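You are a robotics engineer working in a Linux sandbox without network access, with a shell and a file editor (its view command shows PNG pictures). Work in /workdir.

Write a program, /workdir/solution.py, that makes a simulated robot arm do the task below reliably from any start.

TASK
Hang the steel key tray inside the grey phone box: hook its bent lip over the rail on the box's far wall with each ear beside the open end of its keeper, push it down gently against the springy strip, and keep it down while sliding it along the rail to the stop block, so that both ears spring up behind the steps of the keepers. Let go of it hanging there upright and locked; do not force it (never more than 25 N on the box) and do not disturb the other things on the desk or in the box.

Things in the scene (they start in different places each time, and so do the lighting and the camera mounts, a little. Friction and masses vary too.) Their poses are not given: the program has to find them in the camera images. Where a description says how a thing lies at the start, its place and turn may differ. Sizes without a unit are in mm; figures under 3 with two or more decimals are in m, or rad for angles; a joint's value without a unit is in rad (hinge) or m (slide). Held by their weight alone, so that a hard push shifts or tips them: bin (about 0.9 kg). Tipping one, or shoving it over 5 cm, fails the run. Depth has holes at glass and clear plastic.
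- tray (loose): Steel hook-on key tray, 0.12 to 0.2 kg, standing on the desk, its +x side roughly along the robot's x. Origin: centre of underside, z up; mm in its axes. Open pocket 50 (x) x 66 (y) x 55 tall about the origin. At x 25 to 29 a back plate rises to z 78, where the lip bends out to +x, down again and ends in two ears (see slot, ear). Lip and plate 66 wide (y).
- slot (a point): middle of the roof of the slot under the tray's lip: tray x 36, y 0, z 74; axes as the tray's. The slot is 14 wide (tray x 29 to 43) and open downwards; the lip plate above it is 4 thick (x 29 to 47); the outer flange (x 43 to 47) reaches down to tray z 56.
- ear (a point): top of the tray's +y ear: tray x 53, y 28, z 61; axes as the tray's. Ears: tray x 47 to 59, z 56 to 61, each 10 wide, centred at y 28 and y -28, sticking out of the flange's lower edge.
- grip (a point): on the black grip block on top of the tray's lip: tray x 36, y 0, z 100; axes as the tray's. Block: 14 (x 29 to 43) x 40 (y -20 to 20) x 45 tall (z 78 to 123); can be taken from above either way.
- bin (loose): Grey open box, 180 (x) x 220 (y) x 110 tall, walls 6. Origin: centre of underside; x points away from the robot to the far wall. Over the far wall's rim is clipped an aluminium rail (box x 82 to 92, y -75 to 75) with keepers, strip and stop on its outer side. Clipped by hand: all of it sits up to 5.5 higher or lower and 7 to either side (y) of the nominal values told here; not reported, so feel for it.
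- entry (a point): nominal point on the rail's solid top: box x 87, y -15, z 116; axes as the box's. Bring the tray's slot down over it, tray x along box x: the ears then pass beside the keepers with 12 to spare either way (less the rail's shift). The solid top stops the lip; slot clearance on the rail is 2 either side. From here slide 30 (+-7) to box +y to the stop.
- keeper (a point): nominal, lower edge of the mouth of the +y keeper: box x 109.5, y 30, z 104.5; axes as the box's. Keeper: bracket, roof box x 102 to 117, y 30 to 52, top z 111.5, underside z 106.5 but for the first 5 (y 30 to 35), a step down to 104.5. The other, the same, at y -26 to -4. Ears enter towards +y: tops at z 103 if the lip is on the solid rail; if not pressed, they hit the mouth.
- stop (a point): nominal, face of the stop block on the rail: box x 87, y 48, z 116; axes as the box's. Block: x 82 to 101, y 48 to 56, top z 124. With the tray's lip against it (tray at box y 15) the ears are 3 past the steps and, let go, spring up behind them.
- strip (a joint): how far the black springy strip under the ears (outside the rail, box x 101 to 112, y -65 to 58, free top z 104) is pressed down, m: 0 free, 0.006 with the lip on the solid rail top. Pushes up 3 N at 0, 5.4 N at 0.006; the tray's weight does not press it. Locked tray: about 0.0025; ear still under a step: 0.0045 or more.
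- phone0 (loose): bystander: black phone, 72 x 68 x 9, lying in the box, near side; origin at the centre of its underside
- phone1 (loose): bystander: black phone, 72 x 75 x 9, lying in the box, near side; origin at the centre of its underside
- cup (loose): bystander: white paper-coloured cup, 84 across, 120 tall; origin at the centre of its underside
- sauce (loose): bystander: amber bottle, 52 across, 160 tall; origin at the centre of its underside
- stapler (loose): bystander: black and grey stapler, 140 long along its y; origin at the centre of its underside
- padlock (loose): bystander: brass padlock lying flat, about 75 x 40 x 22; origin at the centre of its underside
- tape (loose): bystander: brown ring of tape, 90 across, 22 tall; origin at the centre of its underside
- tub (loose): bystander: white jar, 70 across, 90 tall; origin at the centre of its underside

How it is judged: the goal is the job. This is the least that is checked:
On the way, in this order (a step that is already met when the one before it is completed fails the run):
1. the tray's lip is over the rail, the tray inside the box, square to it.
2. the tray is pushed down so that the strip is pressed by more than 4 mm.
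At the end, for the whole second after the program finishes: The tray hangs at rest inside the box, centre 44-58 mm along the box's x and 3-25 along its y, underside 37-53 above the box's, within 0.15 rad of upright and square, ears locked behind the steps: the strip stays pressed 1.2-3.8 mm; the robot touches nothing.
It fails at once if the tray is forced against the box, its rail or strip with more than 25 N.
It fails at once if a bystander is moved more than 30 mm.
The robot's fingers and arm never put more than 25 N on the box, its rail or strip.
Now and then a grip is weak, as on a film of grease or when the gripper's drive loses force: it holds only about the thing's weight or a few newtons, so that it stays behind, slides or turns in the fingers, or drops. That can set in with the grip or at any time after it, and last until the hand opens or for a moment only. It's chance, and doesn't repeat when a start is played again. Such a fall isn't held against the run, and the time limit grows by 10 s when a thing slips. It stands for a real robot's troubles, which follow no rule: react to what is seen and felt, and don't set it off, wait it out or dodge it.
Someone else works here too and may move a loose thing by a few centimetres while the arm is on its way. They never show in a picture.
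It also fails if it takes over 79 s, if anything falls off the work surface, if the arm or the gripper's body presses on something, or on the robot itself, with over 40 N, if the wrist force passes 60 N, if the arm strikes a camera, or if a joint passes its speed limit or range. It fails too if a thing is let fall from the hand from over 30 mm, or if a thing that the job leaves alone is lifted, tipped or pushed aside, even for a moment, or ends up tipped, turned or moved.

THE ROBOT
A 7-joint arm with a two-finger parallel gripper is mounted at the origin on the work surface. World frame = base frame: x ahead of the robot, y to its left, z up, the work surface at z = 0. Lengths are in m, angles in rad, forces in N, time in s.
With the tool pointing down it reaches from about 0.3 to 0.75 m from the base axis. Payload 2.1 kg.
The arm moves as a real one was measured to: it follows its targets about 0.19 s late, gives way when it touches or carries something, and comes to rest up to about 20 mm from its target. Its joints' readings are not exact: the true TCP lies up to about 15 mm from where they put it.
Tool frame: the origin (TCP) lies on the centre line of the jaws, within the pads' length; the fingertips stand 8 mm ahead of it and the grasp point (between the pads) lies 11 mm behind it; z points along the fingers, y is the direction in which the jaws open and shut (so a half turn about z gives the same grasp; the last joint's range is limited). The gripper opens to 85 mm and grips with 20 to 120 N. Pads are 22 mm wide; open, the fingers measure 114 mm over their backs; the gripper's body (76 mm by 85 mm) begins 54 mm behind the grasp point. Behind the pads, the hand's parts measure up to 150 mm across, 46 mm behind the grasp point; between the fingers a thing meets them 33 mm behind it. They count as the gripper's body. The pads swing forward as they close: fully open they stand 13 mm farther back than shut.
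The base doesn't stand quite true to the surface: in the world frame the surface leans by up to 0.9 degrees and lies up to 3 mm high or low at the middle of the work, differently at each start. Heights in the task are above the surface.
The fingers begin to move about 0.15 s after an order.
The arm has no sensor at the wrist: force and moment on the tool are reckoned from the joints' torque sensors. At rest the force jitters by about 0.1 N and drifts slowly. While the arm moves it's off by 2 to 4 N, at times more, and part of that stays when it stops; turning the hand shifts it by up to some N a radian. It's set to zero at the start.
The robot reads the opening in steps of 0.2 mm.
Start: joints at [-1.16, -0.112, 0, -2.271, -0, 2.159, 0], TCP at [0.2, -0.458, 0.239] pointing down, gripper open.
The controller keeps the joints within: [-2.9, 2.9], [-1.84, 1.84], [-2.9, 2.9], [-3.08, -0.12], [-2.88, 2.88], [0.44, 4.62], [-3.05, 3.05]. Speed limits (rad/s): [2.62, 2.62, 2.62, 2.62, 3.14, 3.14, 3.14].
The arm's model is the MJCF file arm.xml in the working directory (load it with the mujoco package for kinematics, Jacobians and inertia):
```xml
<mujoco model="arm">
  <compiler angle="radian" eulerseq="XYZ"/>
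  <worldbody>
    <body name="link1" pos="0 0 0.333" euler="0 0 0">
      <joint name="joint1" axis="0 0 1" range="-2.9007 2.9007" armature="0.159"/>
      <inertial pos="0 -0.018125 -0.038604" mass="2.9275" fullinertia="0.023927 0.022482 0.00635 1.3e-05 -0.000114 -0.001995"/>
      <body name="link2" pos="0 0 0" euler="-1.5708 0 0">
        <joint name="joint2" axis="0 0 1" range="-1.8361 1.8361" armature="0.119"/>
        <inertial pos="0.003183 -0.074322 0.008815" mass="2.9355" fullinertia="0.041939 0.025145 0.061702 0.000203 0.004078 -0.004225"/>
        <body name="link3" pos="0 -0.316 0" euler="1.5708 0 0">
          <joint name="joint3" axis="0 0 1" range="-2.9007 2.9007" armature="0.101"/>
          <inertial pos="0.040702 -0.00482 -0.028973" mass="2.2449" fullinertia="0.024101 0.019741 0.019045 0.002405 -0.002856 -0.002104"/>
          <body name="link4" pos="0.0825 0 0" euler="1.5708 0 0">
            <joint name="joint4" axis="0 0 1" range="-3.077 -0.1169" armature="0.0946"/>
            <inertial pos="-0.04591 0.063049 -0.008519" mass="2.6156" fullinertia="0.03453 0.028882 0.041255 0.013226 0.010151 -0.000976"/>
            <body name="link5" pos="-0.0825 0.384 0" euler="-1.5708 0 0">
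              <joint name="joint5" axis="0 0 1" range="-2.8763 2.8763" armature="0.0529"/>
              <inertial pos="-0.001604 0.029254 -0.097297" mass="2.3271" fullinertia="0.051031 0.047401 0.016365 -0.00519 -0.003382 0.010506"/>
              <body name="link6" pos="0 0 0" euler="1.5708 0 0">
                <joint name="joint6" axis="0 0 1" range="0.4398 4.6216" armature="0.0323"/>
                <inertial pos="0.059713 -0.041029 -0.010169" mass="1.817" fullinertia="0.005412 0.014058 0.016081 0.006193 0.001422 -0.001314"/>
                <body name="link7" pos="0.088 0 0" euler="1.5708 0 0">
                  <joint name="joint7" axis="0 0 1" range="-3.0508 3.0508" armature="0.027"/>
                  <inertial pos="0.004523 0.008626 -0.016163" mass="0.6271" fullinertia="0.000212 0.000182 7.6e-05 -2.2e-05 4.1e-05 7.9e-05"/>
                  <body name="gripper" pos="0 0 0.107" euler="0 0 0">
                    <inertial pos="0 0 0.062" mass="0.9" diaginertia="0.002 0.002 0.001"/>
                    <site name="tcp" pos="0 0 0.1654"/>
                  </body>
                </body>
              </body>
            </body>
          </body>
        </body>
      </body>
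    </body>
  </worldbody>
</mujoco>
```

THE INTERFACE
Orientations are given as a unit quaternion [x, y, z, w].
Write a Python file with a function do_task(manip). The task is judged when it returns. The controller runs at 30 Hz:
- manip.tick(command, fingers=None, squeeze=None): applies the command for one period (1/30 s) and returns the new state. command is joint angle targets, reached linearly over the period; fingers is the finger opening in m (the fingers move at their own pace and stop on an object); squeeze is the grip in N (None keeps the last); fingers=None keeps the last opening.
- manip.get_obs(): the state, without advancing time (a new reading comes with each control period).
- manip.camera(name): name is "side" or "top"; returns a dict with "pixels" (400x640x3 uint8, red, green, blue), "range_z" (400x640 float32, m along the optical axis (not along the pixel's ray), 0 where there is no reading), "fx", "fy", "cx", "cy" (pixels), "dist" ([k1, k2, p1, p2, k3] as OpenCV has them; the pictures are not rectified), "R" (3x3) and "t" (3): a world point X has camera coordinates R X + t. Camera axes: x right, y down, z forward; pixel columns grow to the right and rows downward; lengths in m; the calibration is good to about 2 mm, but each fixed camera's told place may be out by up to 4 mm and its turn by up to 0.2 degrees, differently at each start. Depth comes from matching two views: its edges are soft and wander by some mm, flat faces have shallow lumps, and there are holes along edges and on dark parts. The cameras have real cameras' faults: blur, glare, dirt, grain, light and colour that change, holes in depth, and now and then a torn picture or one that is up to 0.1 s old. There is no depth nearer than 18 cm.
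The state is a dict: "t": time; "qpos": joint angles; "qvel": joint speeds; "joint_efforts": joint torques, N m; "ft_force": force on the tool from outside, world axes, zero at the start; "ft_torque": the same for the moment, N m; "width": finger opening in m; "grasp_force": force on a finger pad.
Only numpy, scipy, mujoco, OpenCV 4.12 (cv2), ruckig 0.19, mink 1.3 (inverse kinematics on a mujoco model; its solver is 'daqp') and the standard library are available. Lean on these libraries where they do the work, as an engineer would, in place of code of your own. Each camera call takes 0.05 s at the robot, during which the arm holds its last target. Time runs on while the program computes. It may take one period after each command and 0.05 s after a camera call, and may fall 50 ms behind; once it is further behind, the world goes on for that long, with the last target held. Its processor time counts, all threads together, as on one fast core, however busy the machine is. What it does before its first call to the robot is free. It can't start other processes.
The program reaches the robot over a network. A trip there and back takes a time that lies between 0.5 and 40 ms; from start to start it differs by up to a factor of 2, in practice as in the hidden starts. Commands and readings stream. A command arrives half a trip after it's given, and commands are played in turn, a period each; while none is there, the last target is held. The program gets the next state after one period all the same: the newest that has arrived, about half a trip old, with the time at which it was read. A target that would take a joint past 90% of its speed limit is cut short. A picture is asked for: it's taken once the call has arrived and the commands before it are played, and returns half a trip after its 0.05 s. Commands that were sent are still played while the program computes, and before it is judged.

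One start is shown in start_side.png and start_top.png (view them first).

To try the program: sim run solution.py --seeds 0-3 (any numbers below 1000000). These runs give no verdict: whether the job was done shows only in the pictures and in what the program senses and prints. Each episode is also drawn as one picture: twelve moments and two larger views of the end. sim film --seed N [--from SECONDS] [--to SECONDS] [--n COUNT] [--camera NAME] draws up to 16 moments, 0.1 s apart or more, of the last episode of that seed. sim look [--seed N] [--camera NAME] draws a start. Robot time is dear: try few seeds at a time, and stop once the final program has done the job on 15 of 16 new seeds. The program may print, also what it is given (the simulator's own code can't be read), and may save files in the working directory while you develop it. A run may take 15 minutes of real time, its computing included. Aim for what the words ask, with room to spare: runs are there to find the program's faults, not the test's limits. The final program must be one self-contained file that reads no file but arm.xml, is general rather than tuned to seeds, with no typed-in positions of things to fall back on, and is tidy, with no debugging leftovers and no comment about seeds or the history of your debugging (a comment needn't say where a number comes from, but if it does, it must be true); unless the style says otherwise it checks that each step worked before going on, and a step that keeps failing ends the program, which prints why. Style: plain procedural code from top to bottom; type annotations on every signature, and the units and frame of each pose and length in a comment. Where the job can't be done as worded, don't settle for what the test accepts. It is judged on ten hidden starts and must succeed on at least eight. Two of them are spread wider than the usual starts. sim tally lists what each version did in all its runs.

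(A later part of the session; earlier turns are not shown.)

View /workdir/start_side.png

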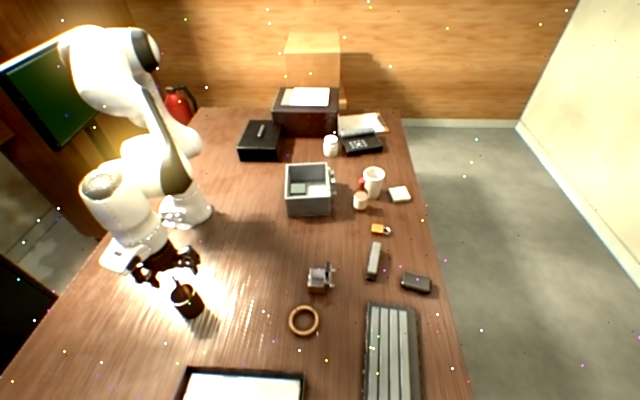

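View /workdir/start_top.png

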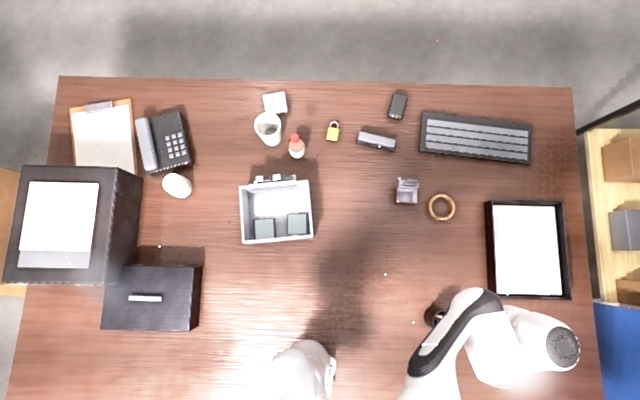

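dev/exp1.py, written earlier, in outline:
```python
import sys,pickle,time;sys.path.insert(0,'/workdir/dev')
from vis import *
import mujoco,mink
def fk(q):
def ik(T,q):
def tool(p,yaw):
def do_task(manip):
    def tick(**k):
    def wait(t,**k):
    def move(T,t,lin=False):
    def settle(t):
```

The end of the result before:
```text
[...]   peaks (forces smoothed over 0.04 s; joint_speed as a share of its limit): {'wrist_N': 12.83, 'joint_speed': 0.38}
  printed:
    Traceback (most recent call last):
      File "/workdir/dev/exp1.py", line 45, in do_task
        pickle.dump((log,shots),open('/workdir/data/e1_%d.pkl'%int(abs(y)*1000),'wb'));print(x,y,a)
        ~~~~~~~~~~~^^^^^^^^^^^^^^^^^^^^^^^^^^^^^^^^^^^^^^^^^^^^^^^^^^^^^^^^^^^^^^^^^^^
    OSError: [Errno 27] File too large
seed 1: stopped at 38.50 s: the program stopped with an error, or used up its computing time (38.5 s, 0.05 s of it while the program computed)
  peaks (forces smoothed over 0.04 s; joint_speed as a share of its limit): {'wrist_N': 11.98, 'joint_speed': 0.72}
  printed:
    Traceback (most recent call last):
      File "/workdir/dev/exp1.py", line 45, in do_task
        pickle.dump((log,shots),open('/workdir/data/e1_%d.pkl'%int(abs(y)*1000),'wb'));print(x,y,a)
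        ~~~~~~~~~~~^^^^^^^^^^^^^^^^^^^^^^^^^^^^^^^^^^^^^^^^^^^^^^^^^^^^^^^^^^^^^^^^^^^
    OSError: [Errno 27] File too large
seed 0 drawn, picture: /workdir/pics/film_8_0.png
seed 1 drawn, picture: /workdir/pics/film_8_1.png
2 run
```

```bash
cd /workdir; ls -la data; cat > dev/rec.py <<'E'
import pickle,glob
for fn in glob.glob('data/e1_*.pkl'):
    u=pickle._Unpickler(open(fn,'rb'))
    try:u.load()
    except Exception as e:print(e)
    vals=list(u.memo.values())
    log=[v for v in vals if isinstance(v,dict) and 'cmd' in v];shots=[v for v in vals if isinstance(v,dict) and 'side' in v]
    print(len(log),[s['tag'] for s in shots]);pickle.dump((log,shots),open(fn.replace('e1_','r1_'),'wb'))
E
python dev/rec.py
cat > dev/plot.py <<'E'
import numpy as np,cv2
def plot(t,panels,fn,marks=(),W=1800,h=230):
    ims=[]
    for name,Y in panels:
        Y=np.array(Y).reshape(len(t),-1);im=np.full((h,W,3),255,np.uint8);lo,hi=np.nanmin(Y),np.nanmax(Y)+1e-9
        X=lambda a:(50+(a-t[0])/(t[-1]-t[0])*(W-60));Z=lambda a:h-10-(a-lo)/(hi-lo)*(h-30)
        st=10**np.floor(np.log10((hi-lo)/2));st*=2 if (hi-lo)/st>10 else 1
        for g in np.arange(np.ceil(lo/st)*st,hi,st):
            cv2.line(im,(50,int(Z(g))),(W,int(Z(g))),(220,)*3);cv2.putText(im,'%.3g'%g,(0,int(Z(g))+4),0,.4,(0,0,0))
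        for g in range(int(t[0])+1,int(t[-1])+1):
            cv2.line(im,(int(X(g)),0),(int(X(g)),h),(235,)*3);cv2.putText(im,str(g),(int(X(g)),h-1),0,.35,(0,0,0))
        for a,s in marks:
            if t[0]<=a<=t[-1]:cv2.line(im,(int(X(a)),0),(int(X(a)),h),(150,)*3);cv2.putText(im,s,(int(X(a)),25),0,.4,(90,0,90))
        for y,c in zip(Y.T,[(0,0,255),(0,160,0),(255,0,0),(0,160,200),(200,0,200),(160,160,0),(0,0,0)]):
            cv2.polylines(im,[np.c_[X(t),Z(np.nan_to_num(y))].astype(np.int32)],False,c,1,cv2.LINE_AA)
        cv2.putText(im,name,(55,12),0,.5,(0,0,0));ims.append(im)
    cv2.imwrite(fn,np.vstack(ims))
E
cat > dev/p1.py <<'E'
import sys,glob;sys.path.insert(0,'dev')
from exp1 import *
from plot import plot
for k,fn in enumerate(sorted(glob.glob('data/r1_*'))):
    log,_=pickle.load(open(fn,'rb'));t=np.array([l['t'] for l in log]);A=lambda k:np.array([l[k] for l in log])
    P=lambda k:np.array([fk(l[k])[:3,3] for l in log])*1e3
    marks=[(t[i],log[i]['tag']) for i in range(1,len(t)) if log[i]['tag']!=log[i-1]['tag']]
    i0=[i for i in range(len(t)) if log[i]['tag']=='settle'][0]
    plot(t,[('pos,ref',np.clip(np.c_[P('qpos')-P('ref')[i0],P('ref')-P('ref')[i0]],-25,25)),('pos-cmd',np.clip(P('qpos')-P('cmd'),-25,25)),('q-cmd mrad',np.clip(A('qpos')-A('cmd'),-.03,.03)*1e3),('F',A('ft_force')),('M',A('ft_torque')),('w',np.c_[A('width')*1e3,A('grasp_force')])],f'pics/p{k}.png',marks)
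E
python dev/p1.py
```

View /workdir/pics/p0.png

View /workdir/pics/p1.png

View /workdir/pics/film_8_0.png

```text
total 236128
drwxr-xr-x 2 agent agent     4096 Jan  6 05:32 .
drwxr-xr-x 5 agent agent     4096 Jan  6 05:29 ..
-rw-r--r-- 1 agent agent 67108864 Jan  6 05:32 e1_317.pkl
-rw-r--r-- 1 agent agent 67108864 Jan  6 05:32 e1_66.pkl
-rw-r--r-- 1 agent agent 17924529 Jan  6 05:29 s0.pkl
-rw-r--r-- 1 agent agent 17924529 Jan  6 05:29 s1.pkl
-rw-r--r-- 1 agent agent 17924529 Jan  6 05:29 s2.pkl
-rw-r--r-- 1 agent agent 17924529 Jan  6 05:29 s3.pkl
-rw-r--r-- 1 agent agent 17924529 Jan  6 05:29 s4.pkl
-rw-r--r-- 1 agent agent 17924529 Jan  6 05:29 s5.pkl

1033 ['start', 'open', 'half']

1031 ['start', 'open', 'half']
```

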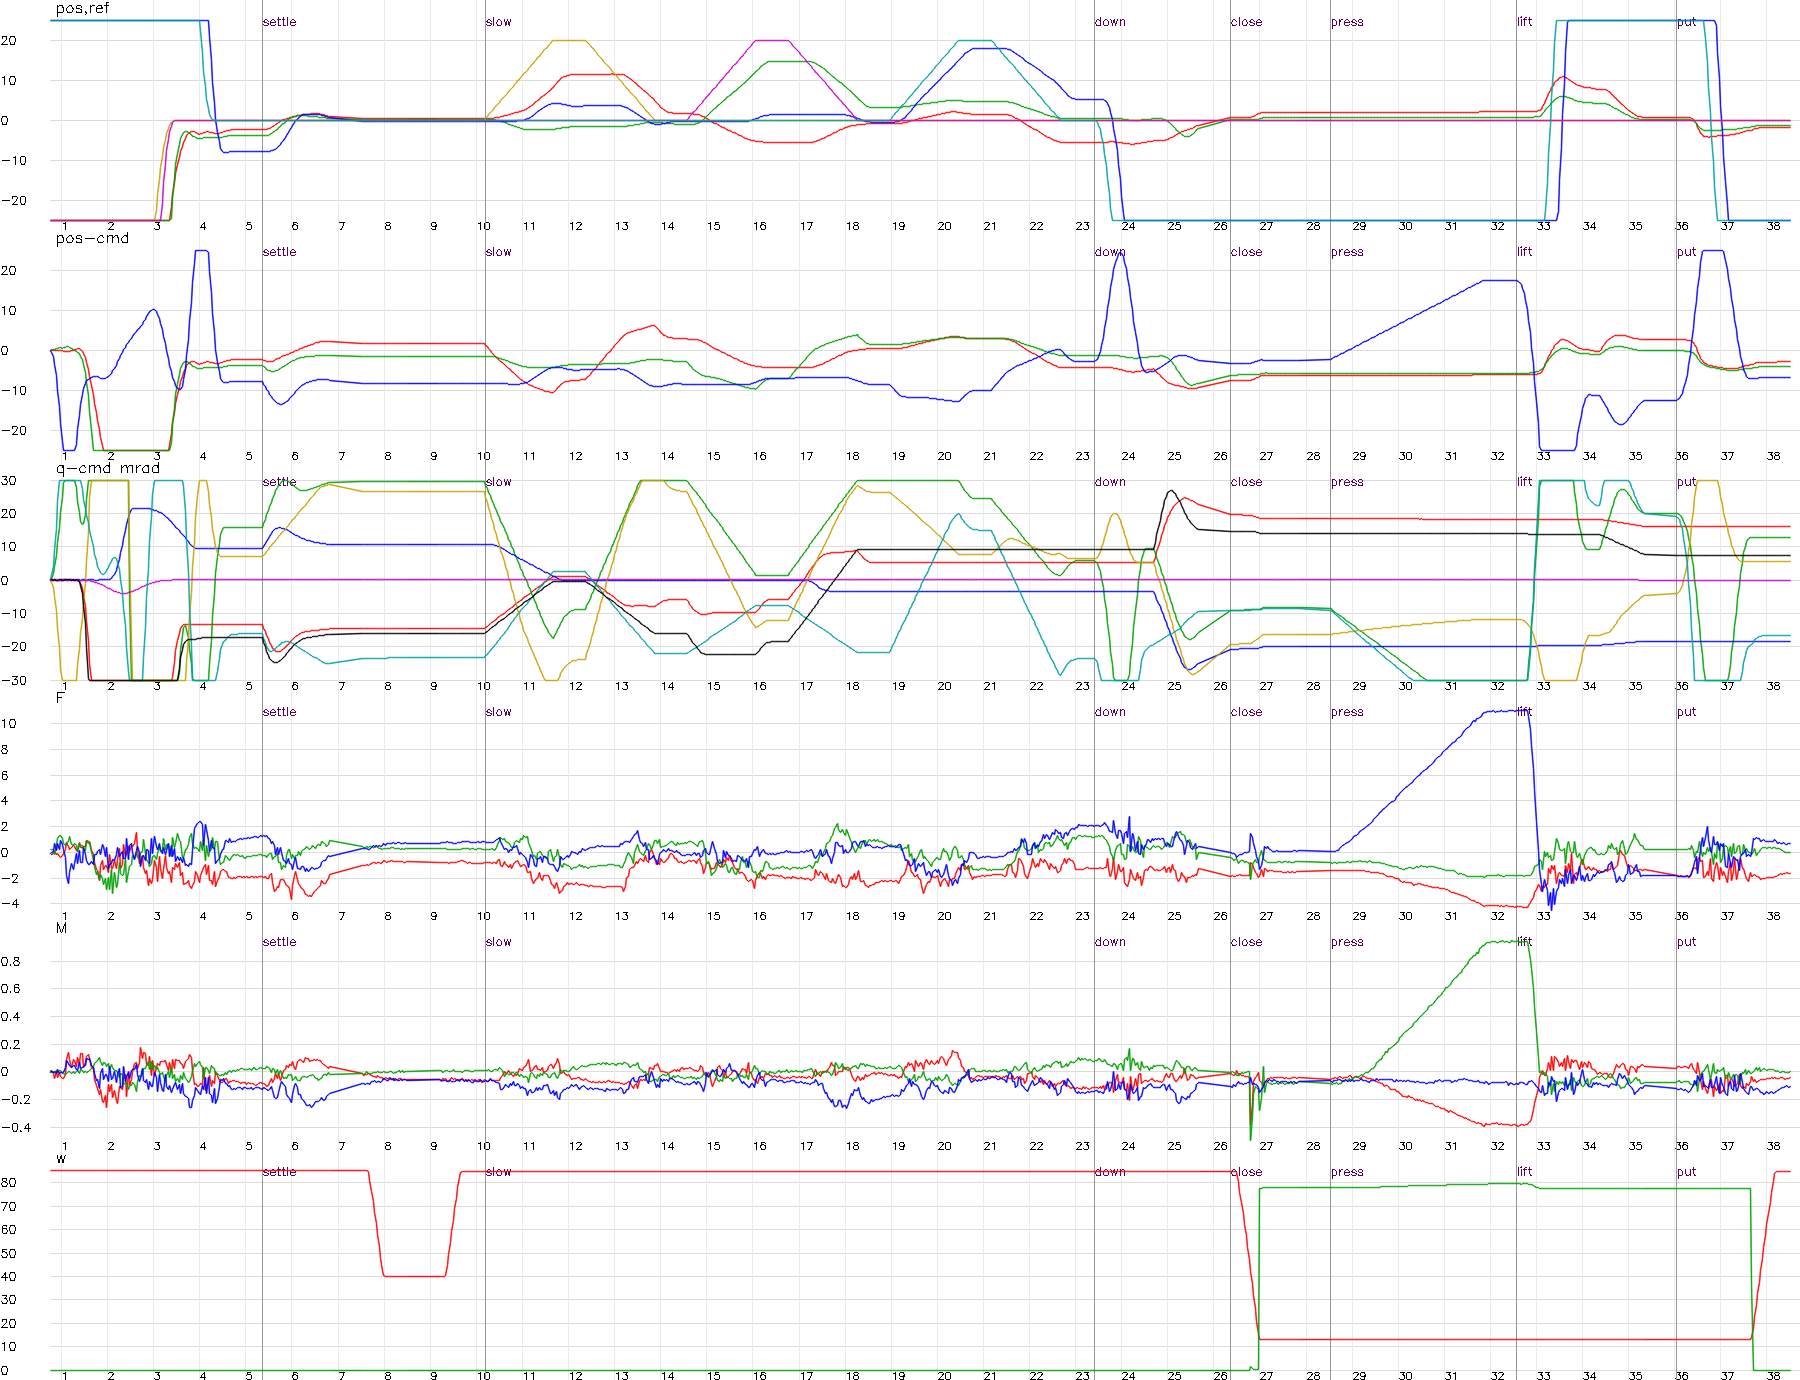

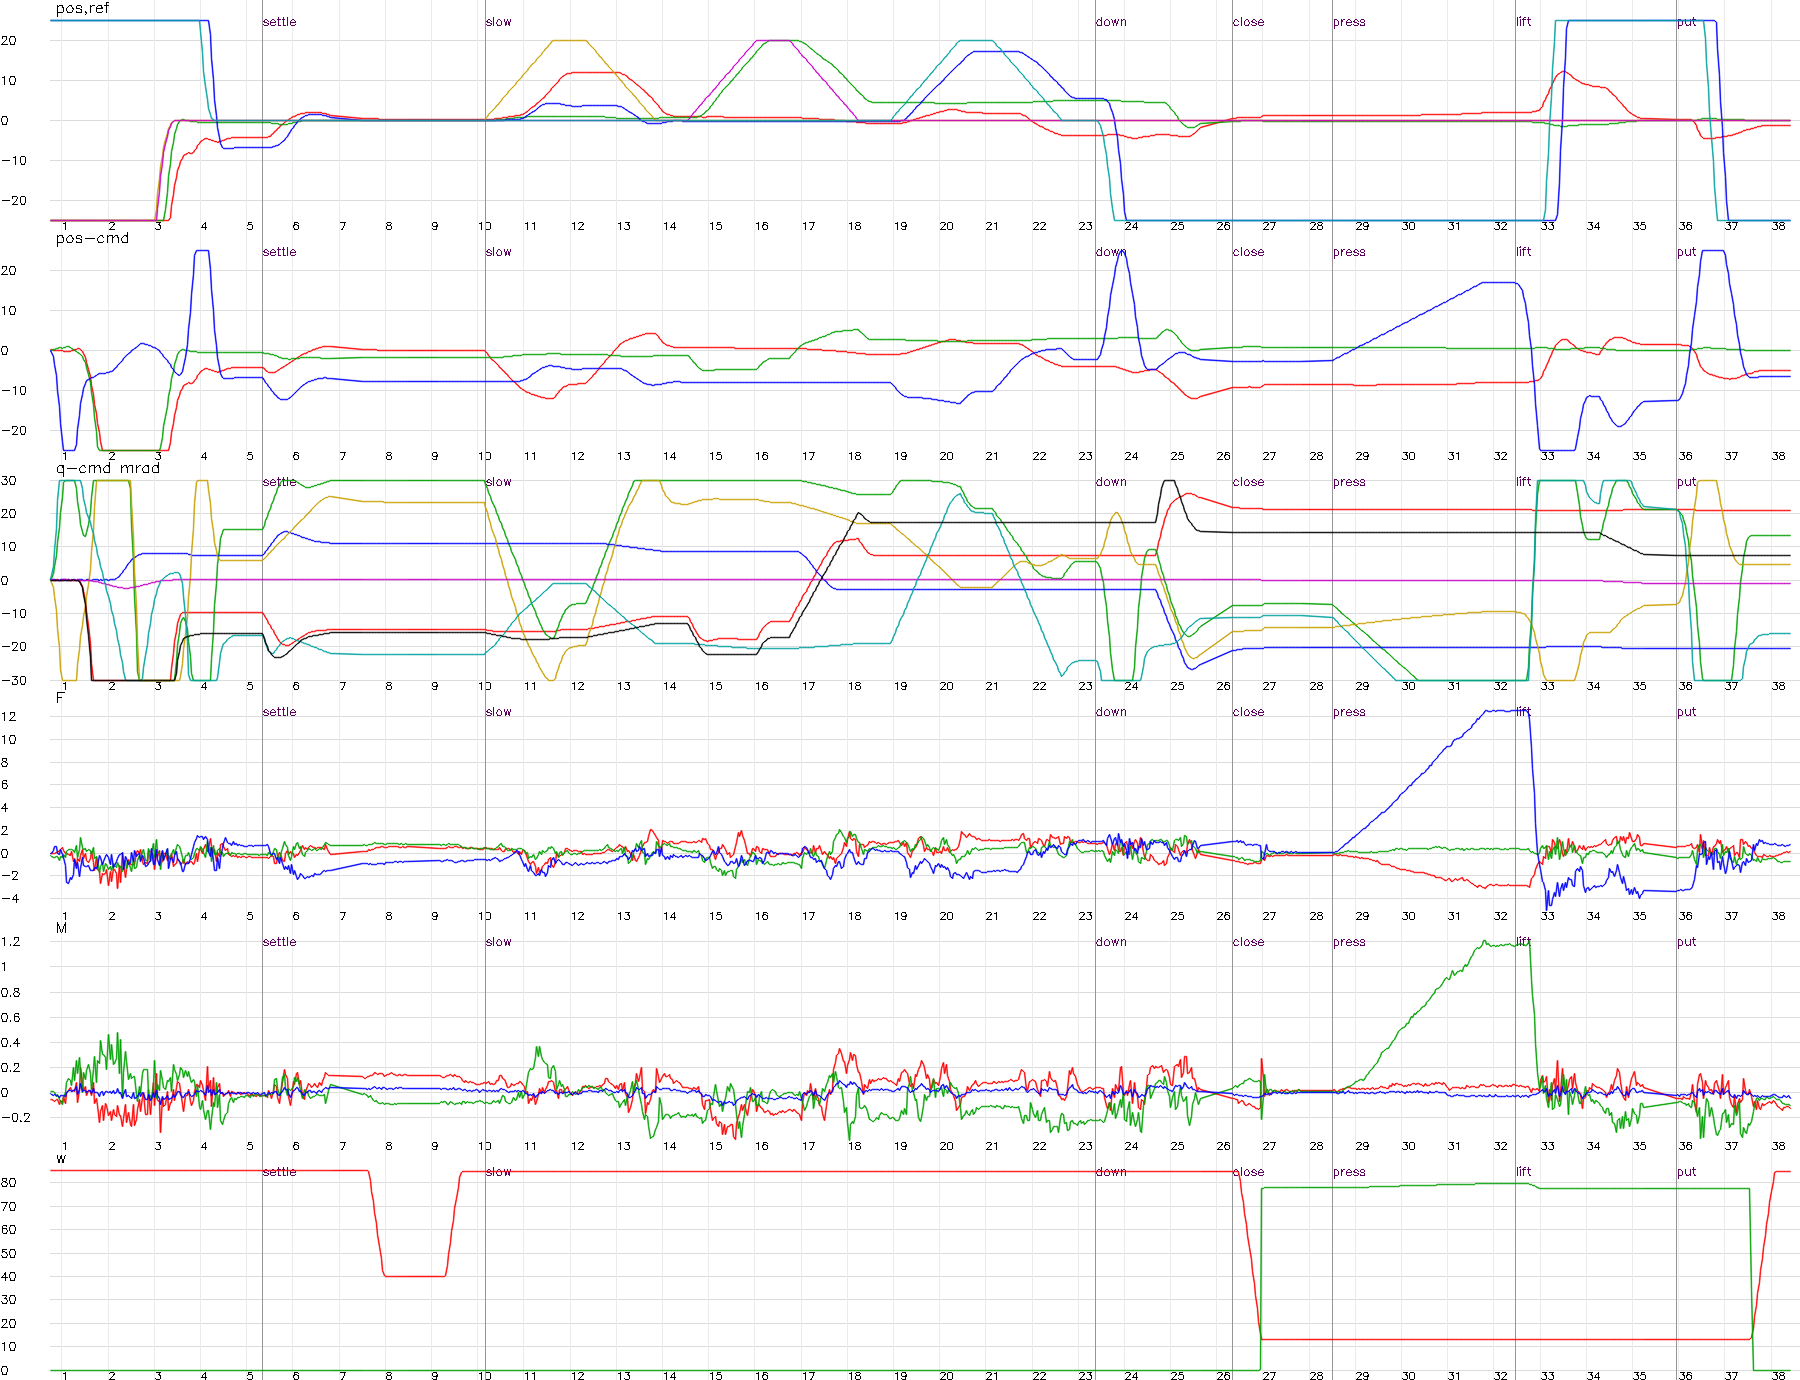

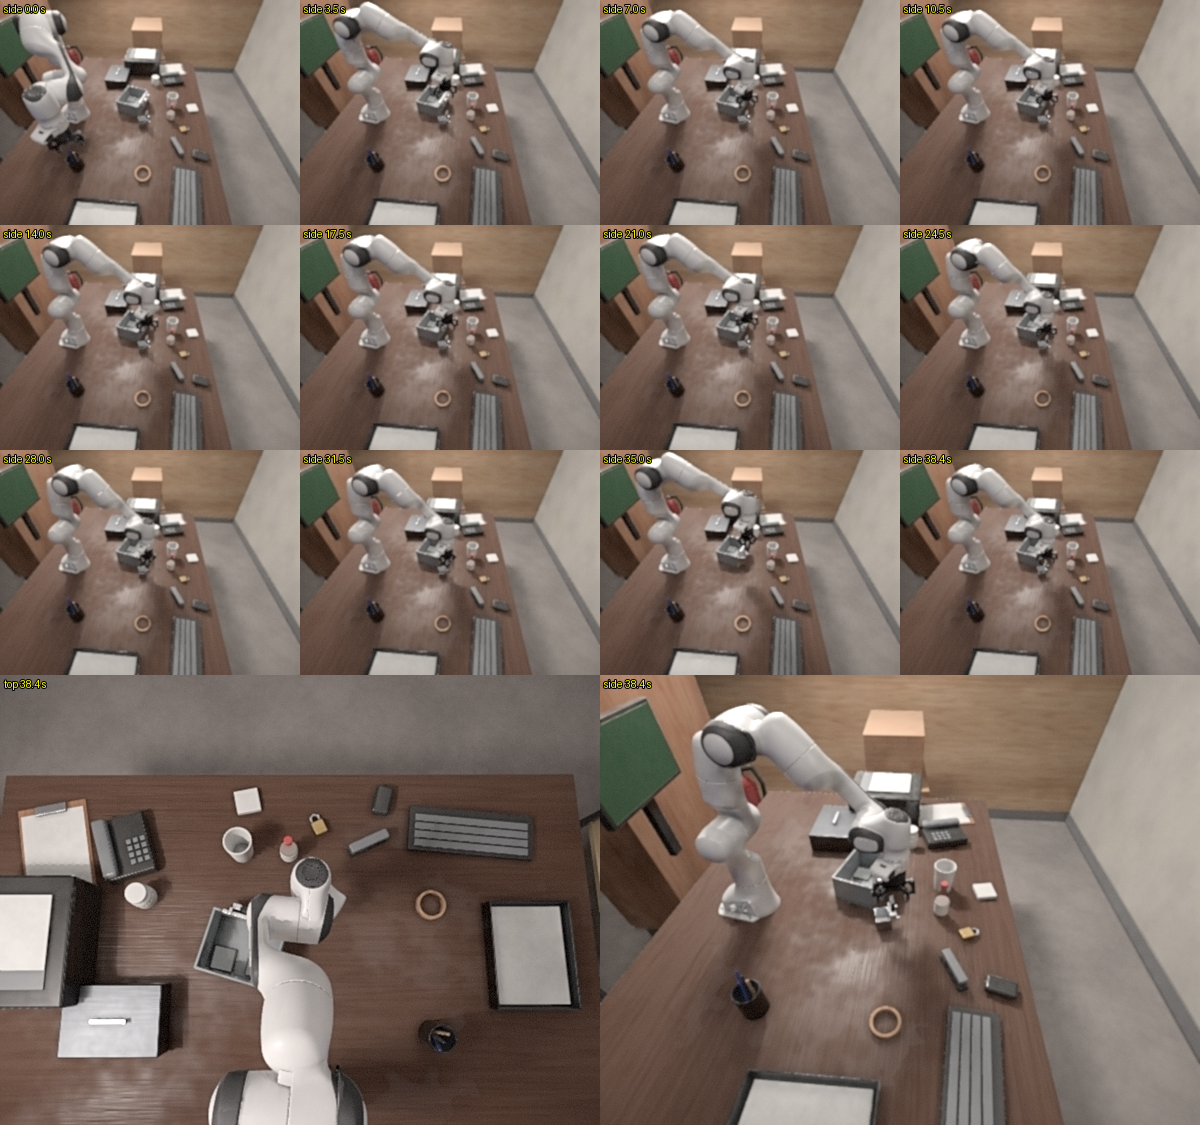

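```bash
cd /workdir; rm data/e1_*; cat > dev/id.py <<'E'
import sys,glob;sys.path.insert(0,'dev')
from exp1 import *
from scipy.optimize import least_squares
from scipy.signal import savgol_filter as sg
np.set_printoptions(precision=3,suppress=True,linewidth=150)
for fn in sorted(glob.glob('data/r1_*')):
    log,_=pickle.load(open(fn,'rb'));A=lambda k:np.array([l[k] for l in log]);t=A('t');q=A('qpos');c=A('cmd');v=A('qvel');a=sg(v,5,2,1,1/30,axis=0);v=sg(v,3,1,axis=0)
    Js=[];tau=[];G=[]
    for i in range(len(t)):
        dat.qpos[:]=q[i];dat.qvel[:]=v[i];mujoco.mj_forward(m,dat);J=np.zeros((6,7));mujoco.mj_jacSite(m,dat,J[:3],J[3:],0);Js.append(J)
        M=np.zeros(7);mujoco.mj_mulM(m,dat,M,a[i]);b=dat.qfrc_bias.copy();dat.qvel[:]=0;mujoco.mj_forward(m,dat);tau.append(M+b-dat.qfrc_bias);G.append(dat.qfrc_bias.copy())
    J=np.array(Js);tau=np.array(tau);G=np.array(G);print('ext',(A('joint_efforts')-G)[[0,150,200,700,900]])
    press=np.array([l['tag']=='press' for l in log]);ext=np.where(press[:,None],A('joint_efforts')-G,0)
    Kx=np.array([750]*3+[15]*3);Kq=np.array([40,30,50,25,35,25,10.])
    for name,Kx in(('a',Kx),('b',np.array([400]*3+[15]*3))):
      for lag in (1,1.5,2,2.5,3):
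        e=np.array([np.interp(np.arange(len(t))-lag,np.arange(len(t)),c[:,j]) for j in range(7)]).T-q
        K=np.einsum('nki,k,nkj->nij',J,Kx,J)+np.diag(Kq);u=np.einsum('nij,nj->ni',K,e)-tau-ext
        Dx=np.einsum('nki,k,nkj,nj->ni',J,np.array([37]*3+[2]*3),J,v);out=[]
        for j in range(7):
            k=abs(v[:,j])>.012
            if k.sum()<10: out.append([0]*5);continue
            X=np.c_[np.sign(v[k,j]),v[k,j],Dx[k,j],np.ones(k.sum())];s=np.linalg.lstsq(X,u[k,j],rcond=None)[0];out.append([*s,(X@s-u[k,j]).std()])
        print(name,lag,np.array(out)[:,4])
        if lag==2:print(np.array(out).T)
E
python dev/id.py
cat > dev/v3.py <<'E'
import sys,glob;sys.path.insert(0,'dev')
from exp1 import *
rows=[]
for fn in sorted(glob.glob('data/r1_*')):
  _,shots=pickle.load(open(fn,'rb'));row=[]
  for s in shots[1:]:
    v=view(s['side']);T=fk(s['obs']['qpos']);sl=window(v,blocks([[-50,50,-90,90,-200,150]]),T)
    rs=lambda a:cv2.resize(a[sl],(450,650),interpolation=0)
    row.append(rs(s['side'][0]['pixels'][...,::-1]));P=cloud(v);im=cv2.applyColorMap(np.clip(np.nan_to_num(P[...,2])/.4*255,0,255).astype(np.uint8),cv2.COLORMAP_TURBO);im[np.isnan(P[...,2])]=255;row.append(rs(im))
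  rows.append(np.hstack(row))
cv2.imwrite('pics/g.png',np.vstack(rows))
E
python dev/v3.py
```

View /workdir/pics/g.png

```text
ext [[ 0.326 -0.789  0.35   0.872 -0.007  0.276 -0.011]
 [ 0.833 -3.224 -0.27   2.31   0.053  1.342  0.27 ]
 [ 0.529 -2.7   -0.464  0.573  0.053  1.099  0.283]
 [-1.47  -0.33   0.528  2.403 -0.233  1.21  -0.536]
 [-1.711 -6.861  0.207  4.791 -0.318  0.294 -0.575]]
a 1 [1.524 1.864 1.041 1.742 0.    0.581 0.218]
a 1.5 [1.099 1.614 0.793 1.393 0.    0.482 0.239]
a 2 [0.703 1.397 0.55  1.092 0.    0.421 0.268]
[[ 0.969  1.183  0.803  1.472  0.     1.014  0.369]
 [ 2.53   5.084 21.047 11.151  0.     4.68   2.595]
 [ 2.776  2.514  2.09   1.818  0.     3.343 -0.344]
 [ 0.652 -4.083  1.093  3.53   0.     1.156 -0.024]
 [ 0.703  1.397  0.55   1.092  0.     0.421  0.268]]
a 2.5 [0.467 1.244 0.377 0.904 0.    0.409 0.294]
a 3 [0.404 1.147 0.232 0.832 0.    0.439 0.323]
b 1 [0.619 0.733 0.325 0.918 0.    0.289 0.218]
b 1.5 [0.359 0.627 0.216 0.702 0.    0.222 0.239]
b 2 [0.186 0.576 0.147 0.522 0.    0.174 0.268]
[[ 0.675  0.816  0.776  0.922  0.     0.851  0.369]
 [ 4.074  5.584 13.327  8.397  0.     3.643  2.595]
 [ 1.289  1.235  0.863  0.884  0.     1.585 -0.344]
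 [ 0.323 -2.422  0.751  2.044  0.     0.704 -0.024]
 [ 0.186  0.576  0.147  0.522  0.     0.174  0.268]]
b 2.5 [0.259 0.592 0.162 0.432 0.    0.161 0.294]
b 3 [0.436 0.66  0.223 0.44  0.    0.18  0.323]
ext [[ 0.022 -0.687 -0.029  0.766  0.026  0.182 -0.014]
 [ 0.734 -3.388 -0.435  1.753  0.146  1.086  0.356]
 [ 0.083 -3.339 -1.038  0.668  0.018  1.     0.375]
 [-1.455 -0.239  0.498  1.22  -0.217  0.661 -0.315]
 [-0.713 -5.644  1.202  3.415 -0.056 -0.045 -0.37 ]]
a 1 [1.02  1.54  0.298 1.338 0.    0.458 0.052]
a 1.5 [0.746 1.31  0.256 1.093 0.    0.427 0.034]
a 2 [0.479 1.103 0.221 0.873 0.    0.404 0.016]
[[  1.035   1.3     1.315   1.624   0.      0.889   0.379]
 [ -1.384   2.585 -14.615  14.04    0.      4.601   1.512]
 [  3.137   2.745   2.2     1.501   0.      3.29    0.567]
 [  0.119  -3.744   0.672   3.645   0.      1.27   -0.005]
 [  0.479   1.103   0.221   0.873   0.      0.404   0.016]]
a 2.5 [0.29  0.946 0.202 0.717 0.    0.39  0.008]
a 3 [0.172 0.833 0.19  0.628 0.    0.385 0.016]
b 1 [0.35  0.602 0.061 0.575 0.    0.181 0.052]
b 1.5 [0.183 0.498 0.05  0.453 0.    0.162 0.034]
b 2 [0.061 0.434 0.057 0.368 0.    0.151 0.016]
[[ 0.747  0.841  0.996  1.02   0.     0.802  0.379]
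 [ 5.658  4.882 -0.002  9.566  0.     3.585  1.512]
 [ 1.059  1.305  0.976  0.715  0.     1.558  0.567]
 [ 0.076 -2.286  0.536  2.113  0.     0.759 -0.005]
 [ 0.061  0.434  0.057  0.368  0.     0.151  0.016]]
b 2.5 [0.144 0.425 0.071 0.347 0.    0.149 0.008]
b 3 [0.27  0.464 0.088 0.384 0.    0.154 0.016]
```

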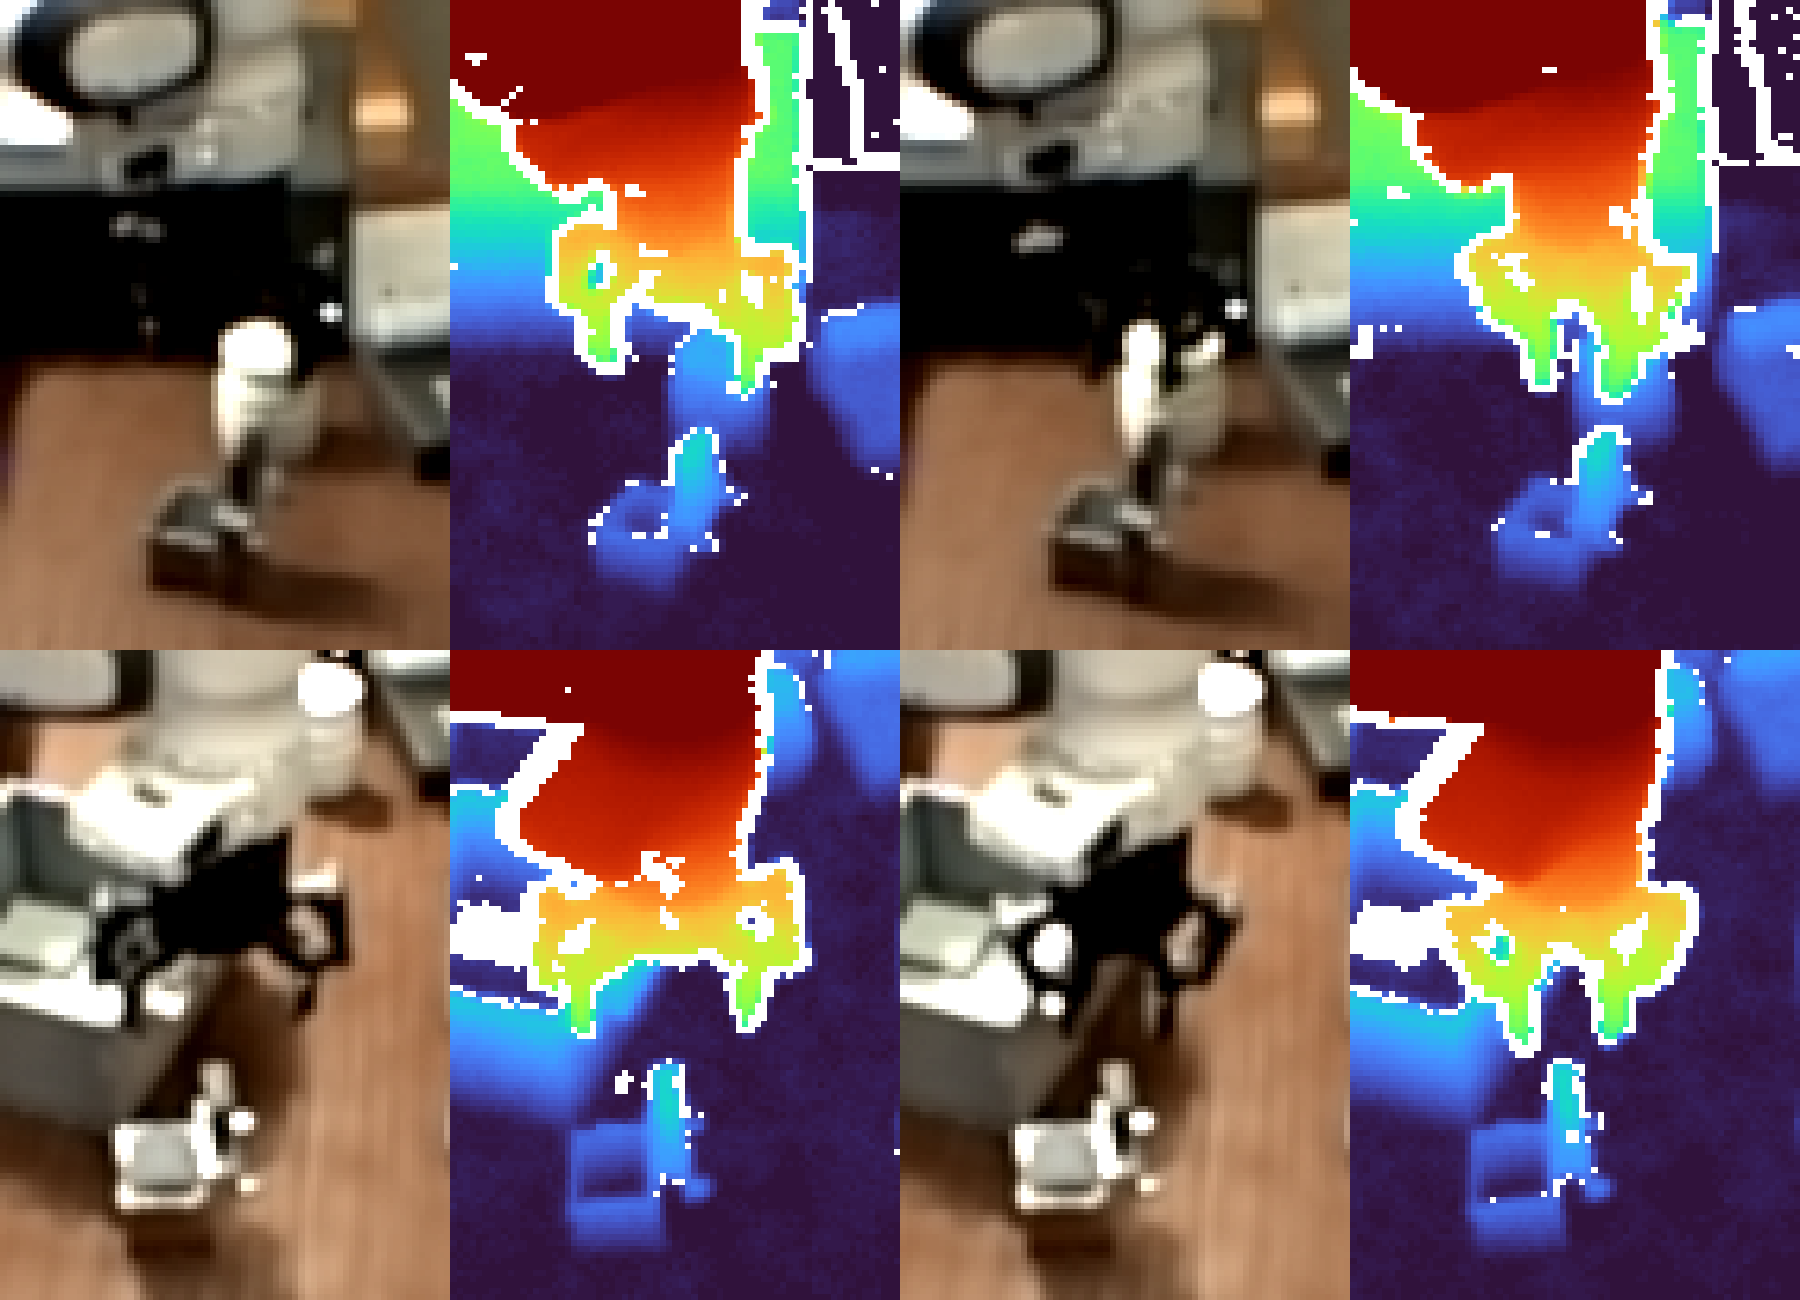

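```bash
cd /workdir; cat > dev/armsim.py <<'E'
import sys,glob;sys.path.insert(0,'/workdir/dev')
from exp1 import *
class Sim:
    def __init__(s,q,delay=1.5,fr=1.,kx=400,mass=.4):
        s.m=mujoco.MjModel.from_xml_path('arm.xml');s.m.opt.timestep=1/600;s.m.opt.gravity[:]=0;s.m.opt.integrator=3
        s.m.dof_frictionloss[:]=fr*np.array([.7,.85,.8,1.,.6,.8,.375]);s.m.dof_solimp[:,:2]=.999;s.m.dof_solref[:,0]=.005;s.m.dof_damping[:]=[4,6,5,5,3,2,1]
        s.m.dof_damping[:]+=[1,0,1,3,1,2,.5]
        s.d=mujoco.MjData(s.m);s.d.qpos[:]=q;s.c=[q.copy()]*6;s.delay=delay;s.kx=kx;s.mass=mass;s.t=0;s.ext=lambda p,v:np.zeros(3);s.F=np.zeros(3)
    def tick(s,c):
        s.c=s.c[1:]+[c.copy()];J=np.zeros((6,7))
        for k in range(20):
            u=4+(k+1)/20-s.delay;i=int(u);c=s.c[i]+(u-i)*(s.c[min(i+1,5)]-s.c[i]);mujoco.mj_step1(s.m,s.d);mujoco.mj_jacSite(s.m,s.d,J[:3],J[3:],0);e=c-s.d.qpos
            s.F=s.ext(s.d.site_xpos[0],J[:3]@s.d.qvel)
            s.d.qfrc_applied[:]=np.array([40,30,50,25,35,25,10])*e+J.T@(np.array([s.kx]*3+[15]*3)*(J@e)-np.array([37]*3+[2]*3)*(J@s.d.qvel))+J[:3].T@(s.F+[0,0,-9.81*s.mass])
            mujoco.mj_step2(s.m,s.d)
        s.t+=1/30;return dict(t=s.t,qpos=s.d.qpos.copy(),qvel=s.d.qvel.copy(),ft_force=s.F)
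if __name__=='__main__':
  for fn in sorted(glob.glob('data/r1_*')):
    log,_=pickle.load(open(fn,'rb'))
    for delay in (1,1.5,2,2.5):
      s=Sim(log[0]['qpos'],delay);E=[];tp=log[0]['t']
      for l in log:
        if l['tag']=='close':break
        for k in range(max(0,round((l['t']-tp)*30)-1)):s.tick(s.c[-1])
        tp=l['t'];E.append(fk(s.tick(l['cmd'])['qpos'])[:3,3]-fk(l['qpos'])[:3,3])
      E=np.array(E)*1e3;print(delay,E[:130].std(0).round(1),E[130:].mean(0).round(1),E[130:].std(0).round(1))
E
python dev/armsim.py
cat > dev/tune.py <<'E'
import sys;sys.path.insert(0,'/workdir/dev')
from armsim import *
from plot import plot
KQ=np.array([40,30,50,25,35,25,10.]);KX=np.array([400]*3+[15]*3);FR=np.array([.7,.85,.8,1.,.6,.8,.375])
def jac(q):
    dat.qpos[:]=q;mujoco.mj_kinematics(m,dat);mujoco.mj_comPos(m,dat);J=np.zeros((6,7));mujoco.mj_jacSite(m,dat,J[:3],J[3:],0);return J
def refs(p0):
    q=np.array([0,0,0,-2.2,0,2.2,1.5]);
    for i in range(10):q=ik(tool(p0,-1.5),q)
    R=[q];P=[p0];a=p0.copy()
    for d,t in [((0,0,0),1.5),((0,.2,0),1.5),((0,0,0),1),((0,0,-.06),1),((0,0,0),.8),((.008,0,0),.6),((0,0,0),.6),((0,0,-.03),2),((0,0,0),.6),((-.01,.03,0),2.5),((0,0,0),.6),((0,-.002,0),.3),((0,0,0),1)]:
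        n=int(t*30)
        for i in range(1,n+1):
            s=i/n;s=s*s*(3-2*s);p=a+s*np.array(d);R.append(ik(tool(p,-1.5),R[-1]));P.append(p)
        a=p
    return np.array(R),np.array(P)
def run(R,P,par,**kw):
    kp,ki,lead,ff,w0,lag,kd=par;s=Sim(R[0],**kw);o=s.tick(R[0]);I=np.zeros(7);f=np.zeros(7);out=[]
    for i in range(len(R)):
        r=R[i];v=(r-R[max(i-1,0)])*30;rd=R[max(i-3,0)];vd=(rd-R[max(i-4,0)])*30;e=rd-o['qpos'];J=jac(r);K=np.diag(KQ)+J.T@(KX[:,None]*J)
        I+=ki/30*np.clip(e,-.004,.004)
        w=v/30+lag*e
        f=np.clip(f+w/w0,-1,1)
        c=r+lead*v+kp*e+kd*(vd-o['qvel'])+I+np.linalg.solve(K,ff*FR*f)
        o=s.tick(c);out.append(np.r_[(fk(o['qpos'])[:3,3]-P[max(i-2,0)])*1e3,Rot.from_matrix(fk(o['qpos'])[:3,:3]@fk(R[max(i-2,0)])[:3,:3].T).as_rotvec()*1e3])
    return np.array(out)
if __name__=='__main__':
    R,P=refs(np.array([.52,-.1,.22]));pan=[]
    for par in [(0,2.4,0,0,1,0,0),(1,5,.13,0,1,0,0),(1,3,.13,.8,.0005,0,0),(1,3,.13,.8,.0005,.1,0),(1,3,.13,.8,.0005,.3,0),(1.5,4,.13,.9,.0003,.1,.05),(.7,2,.13,.9,.0003,.1,.0)]:
        E=run(R,P,par,delay=2);print(par,np.abs(E[150:]).mean(0).round(2),np.abs(E[150:]).max(0).round(2));pan.append((str(par),np.clip(E[:,:3],-4,4)))
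    plot(np.arange(len(R))/30,pan,'pics/p0.png',h=200)
E
python dev/tune.py
```

View /workdir/pics/p0.png

```text
1 [ 4.4 10.5  2.7] [ 0.9  2.5 -0.3] [1.  0.7 1.1]
1.5 [2.9 6.5 1.9] [ 0.8  2.5 -0.3] [1.  0.7 0.8]
2 [1.6 2.8 1.4] [ 0.8  2.5 -0.2] [1.  0.7 0.6]
2.5 [1.2 2.2 1.5] [ 0.8  2.5 -0.2] [0.9 0.6 0.5]
1 [4.5 5.3 2. ] [ 2.3  1.  -0.2] [1.  0.5 1. ]
1.5 [3.1 3.1 1.2] [ 2.3  1.  -0.1] [1.  0.4 0.7]
2 [1.9 1.1 0.8] [ 2.3  1.  -0. ] [1.  0.4 0.5]
2.5 [1.6 1.4 1.2] [2.3 1.  0. ] [0.9 0.3 0.4]
(0, 2.4, 0, 0, 1, 0, 0) [1.51 0.68 1.54 0.84 3.24 6.48] [ 2.69  2.89  5.09  2.99 16.05 25.75]
(1, 5, 0.13, 0, 1, 0, 0) [0.95 0.37 0.45 1.07 2.18 1.9 ] [ 2.69  1.49  1.5   2.68  8.68 10.16]
(1, 3, 0.13, 0.8, 0.0005, 0, 0) [0.25 0.56 0.44 0.17 0.68 5.02] [ 0.95  4.18  3.59  0.93  6.01 11.31]
(1, 3, 0.13, 0.8, 0.0005, 0.1, 0) [0.19 0.19 0.32 0.14 0.75 0.66] [1.04 0.94 2.11 0.87 4.73 3.22]
(1, 3, 0.13, 0.8, 0.0005, 0.3, 0) [0.2  0.17 0.31 0.15 0.78 0.56] [1.07 0.8  2.16 0.85 4.52 3.48]
(1.5, 4, 0.13, 0.9, 0.0003, 0.1, 0.05) [0.16 0.26 0.29 0.13 0.44 0.4 ] [1.36 1.17 3.01 0.93 4.04 2.21]
(0.7, 2, 0.13, 0.9, 0.0003, 0.1, 0.0) [0.17 0.19 0.26 0.11 0.58 0.46] [1.14 0.92 2.72 0.79 4.06 2.14]
```

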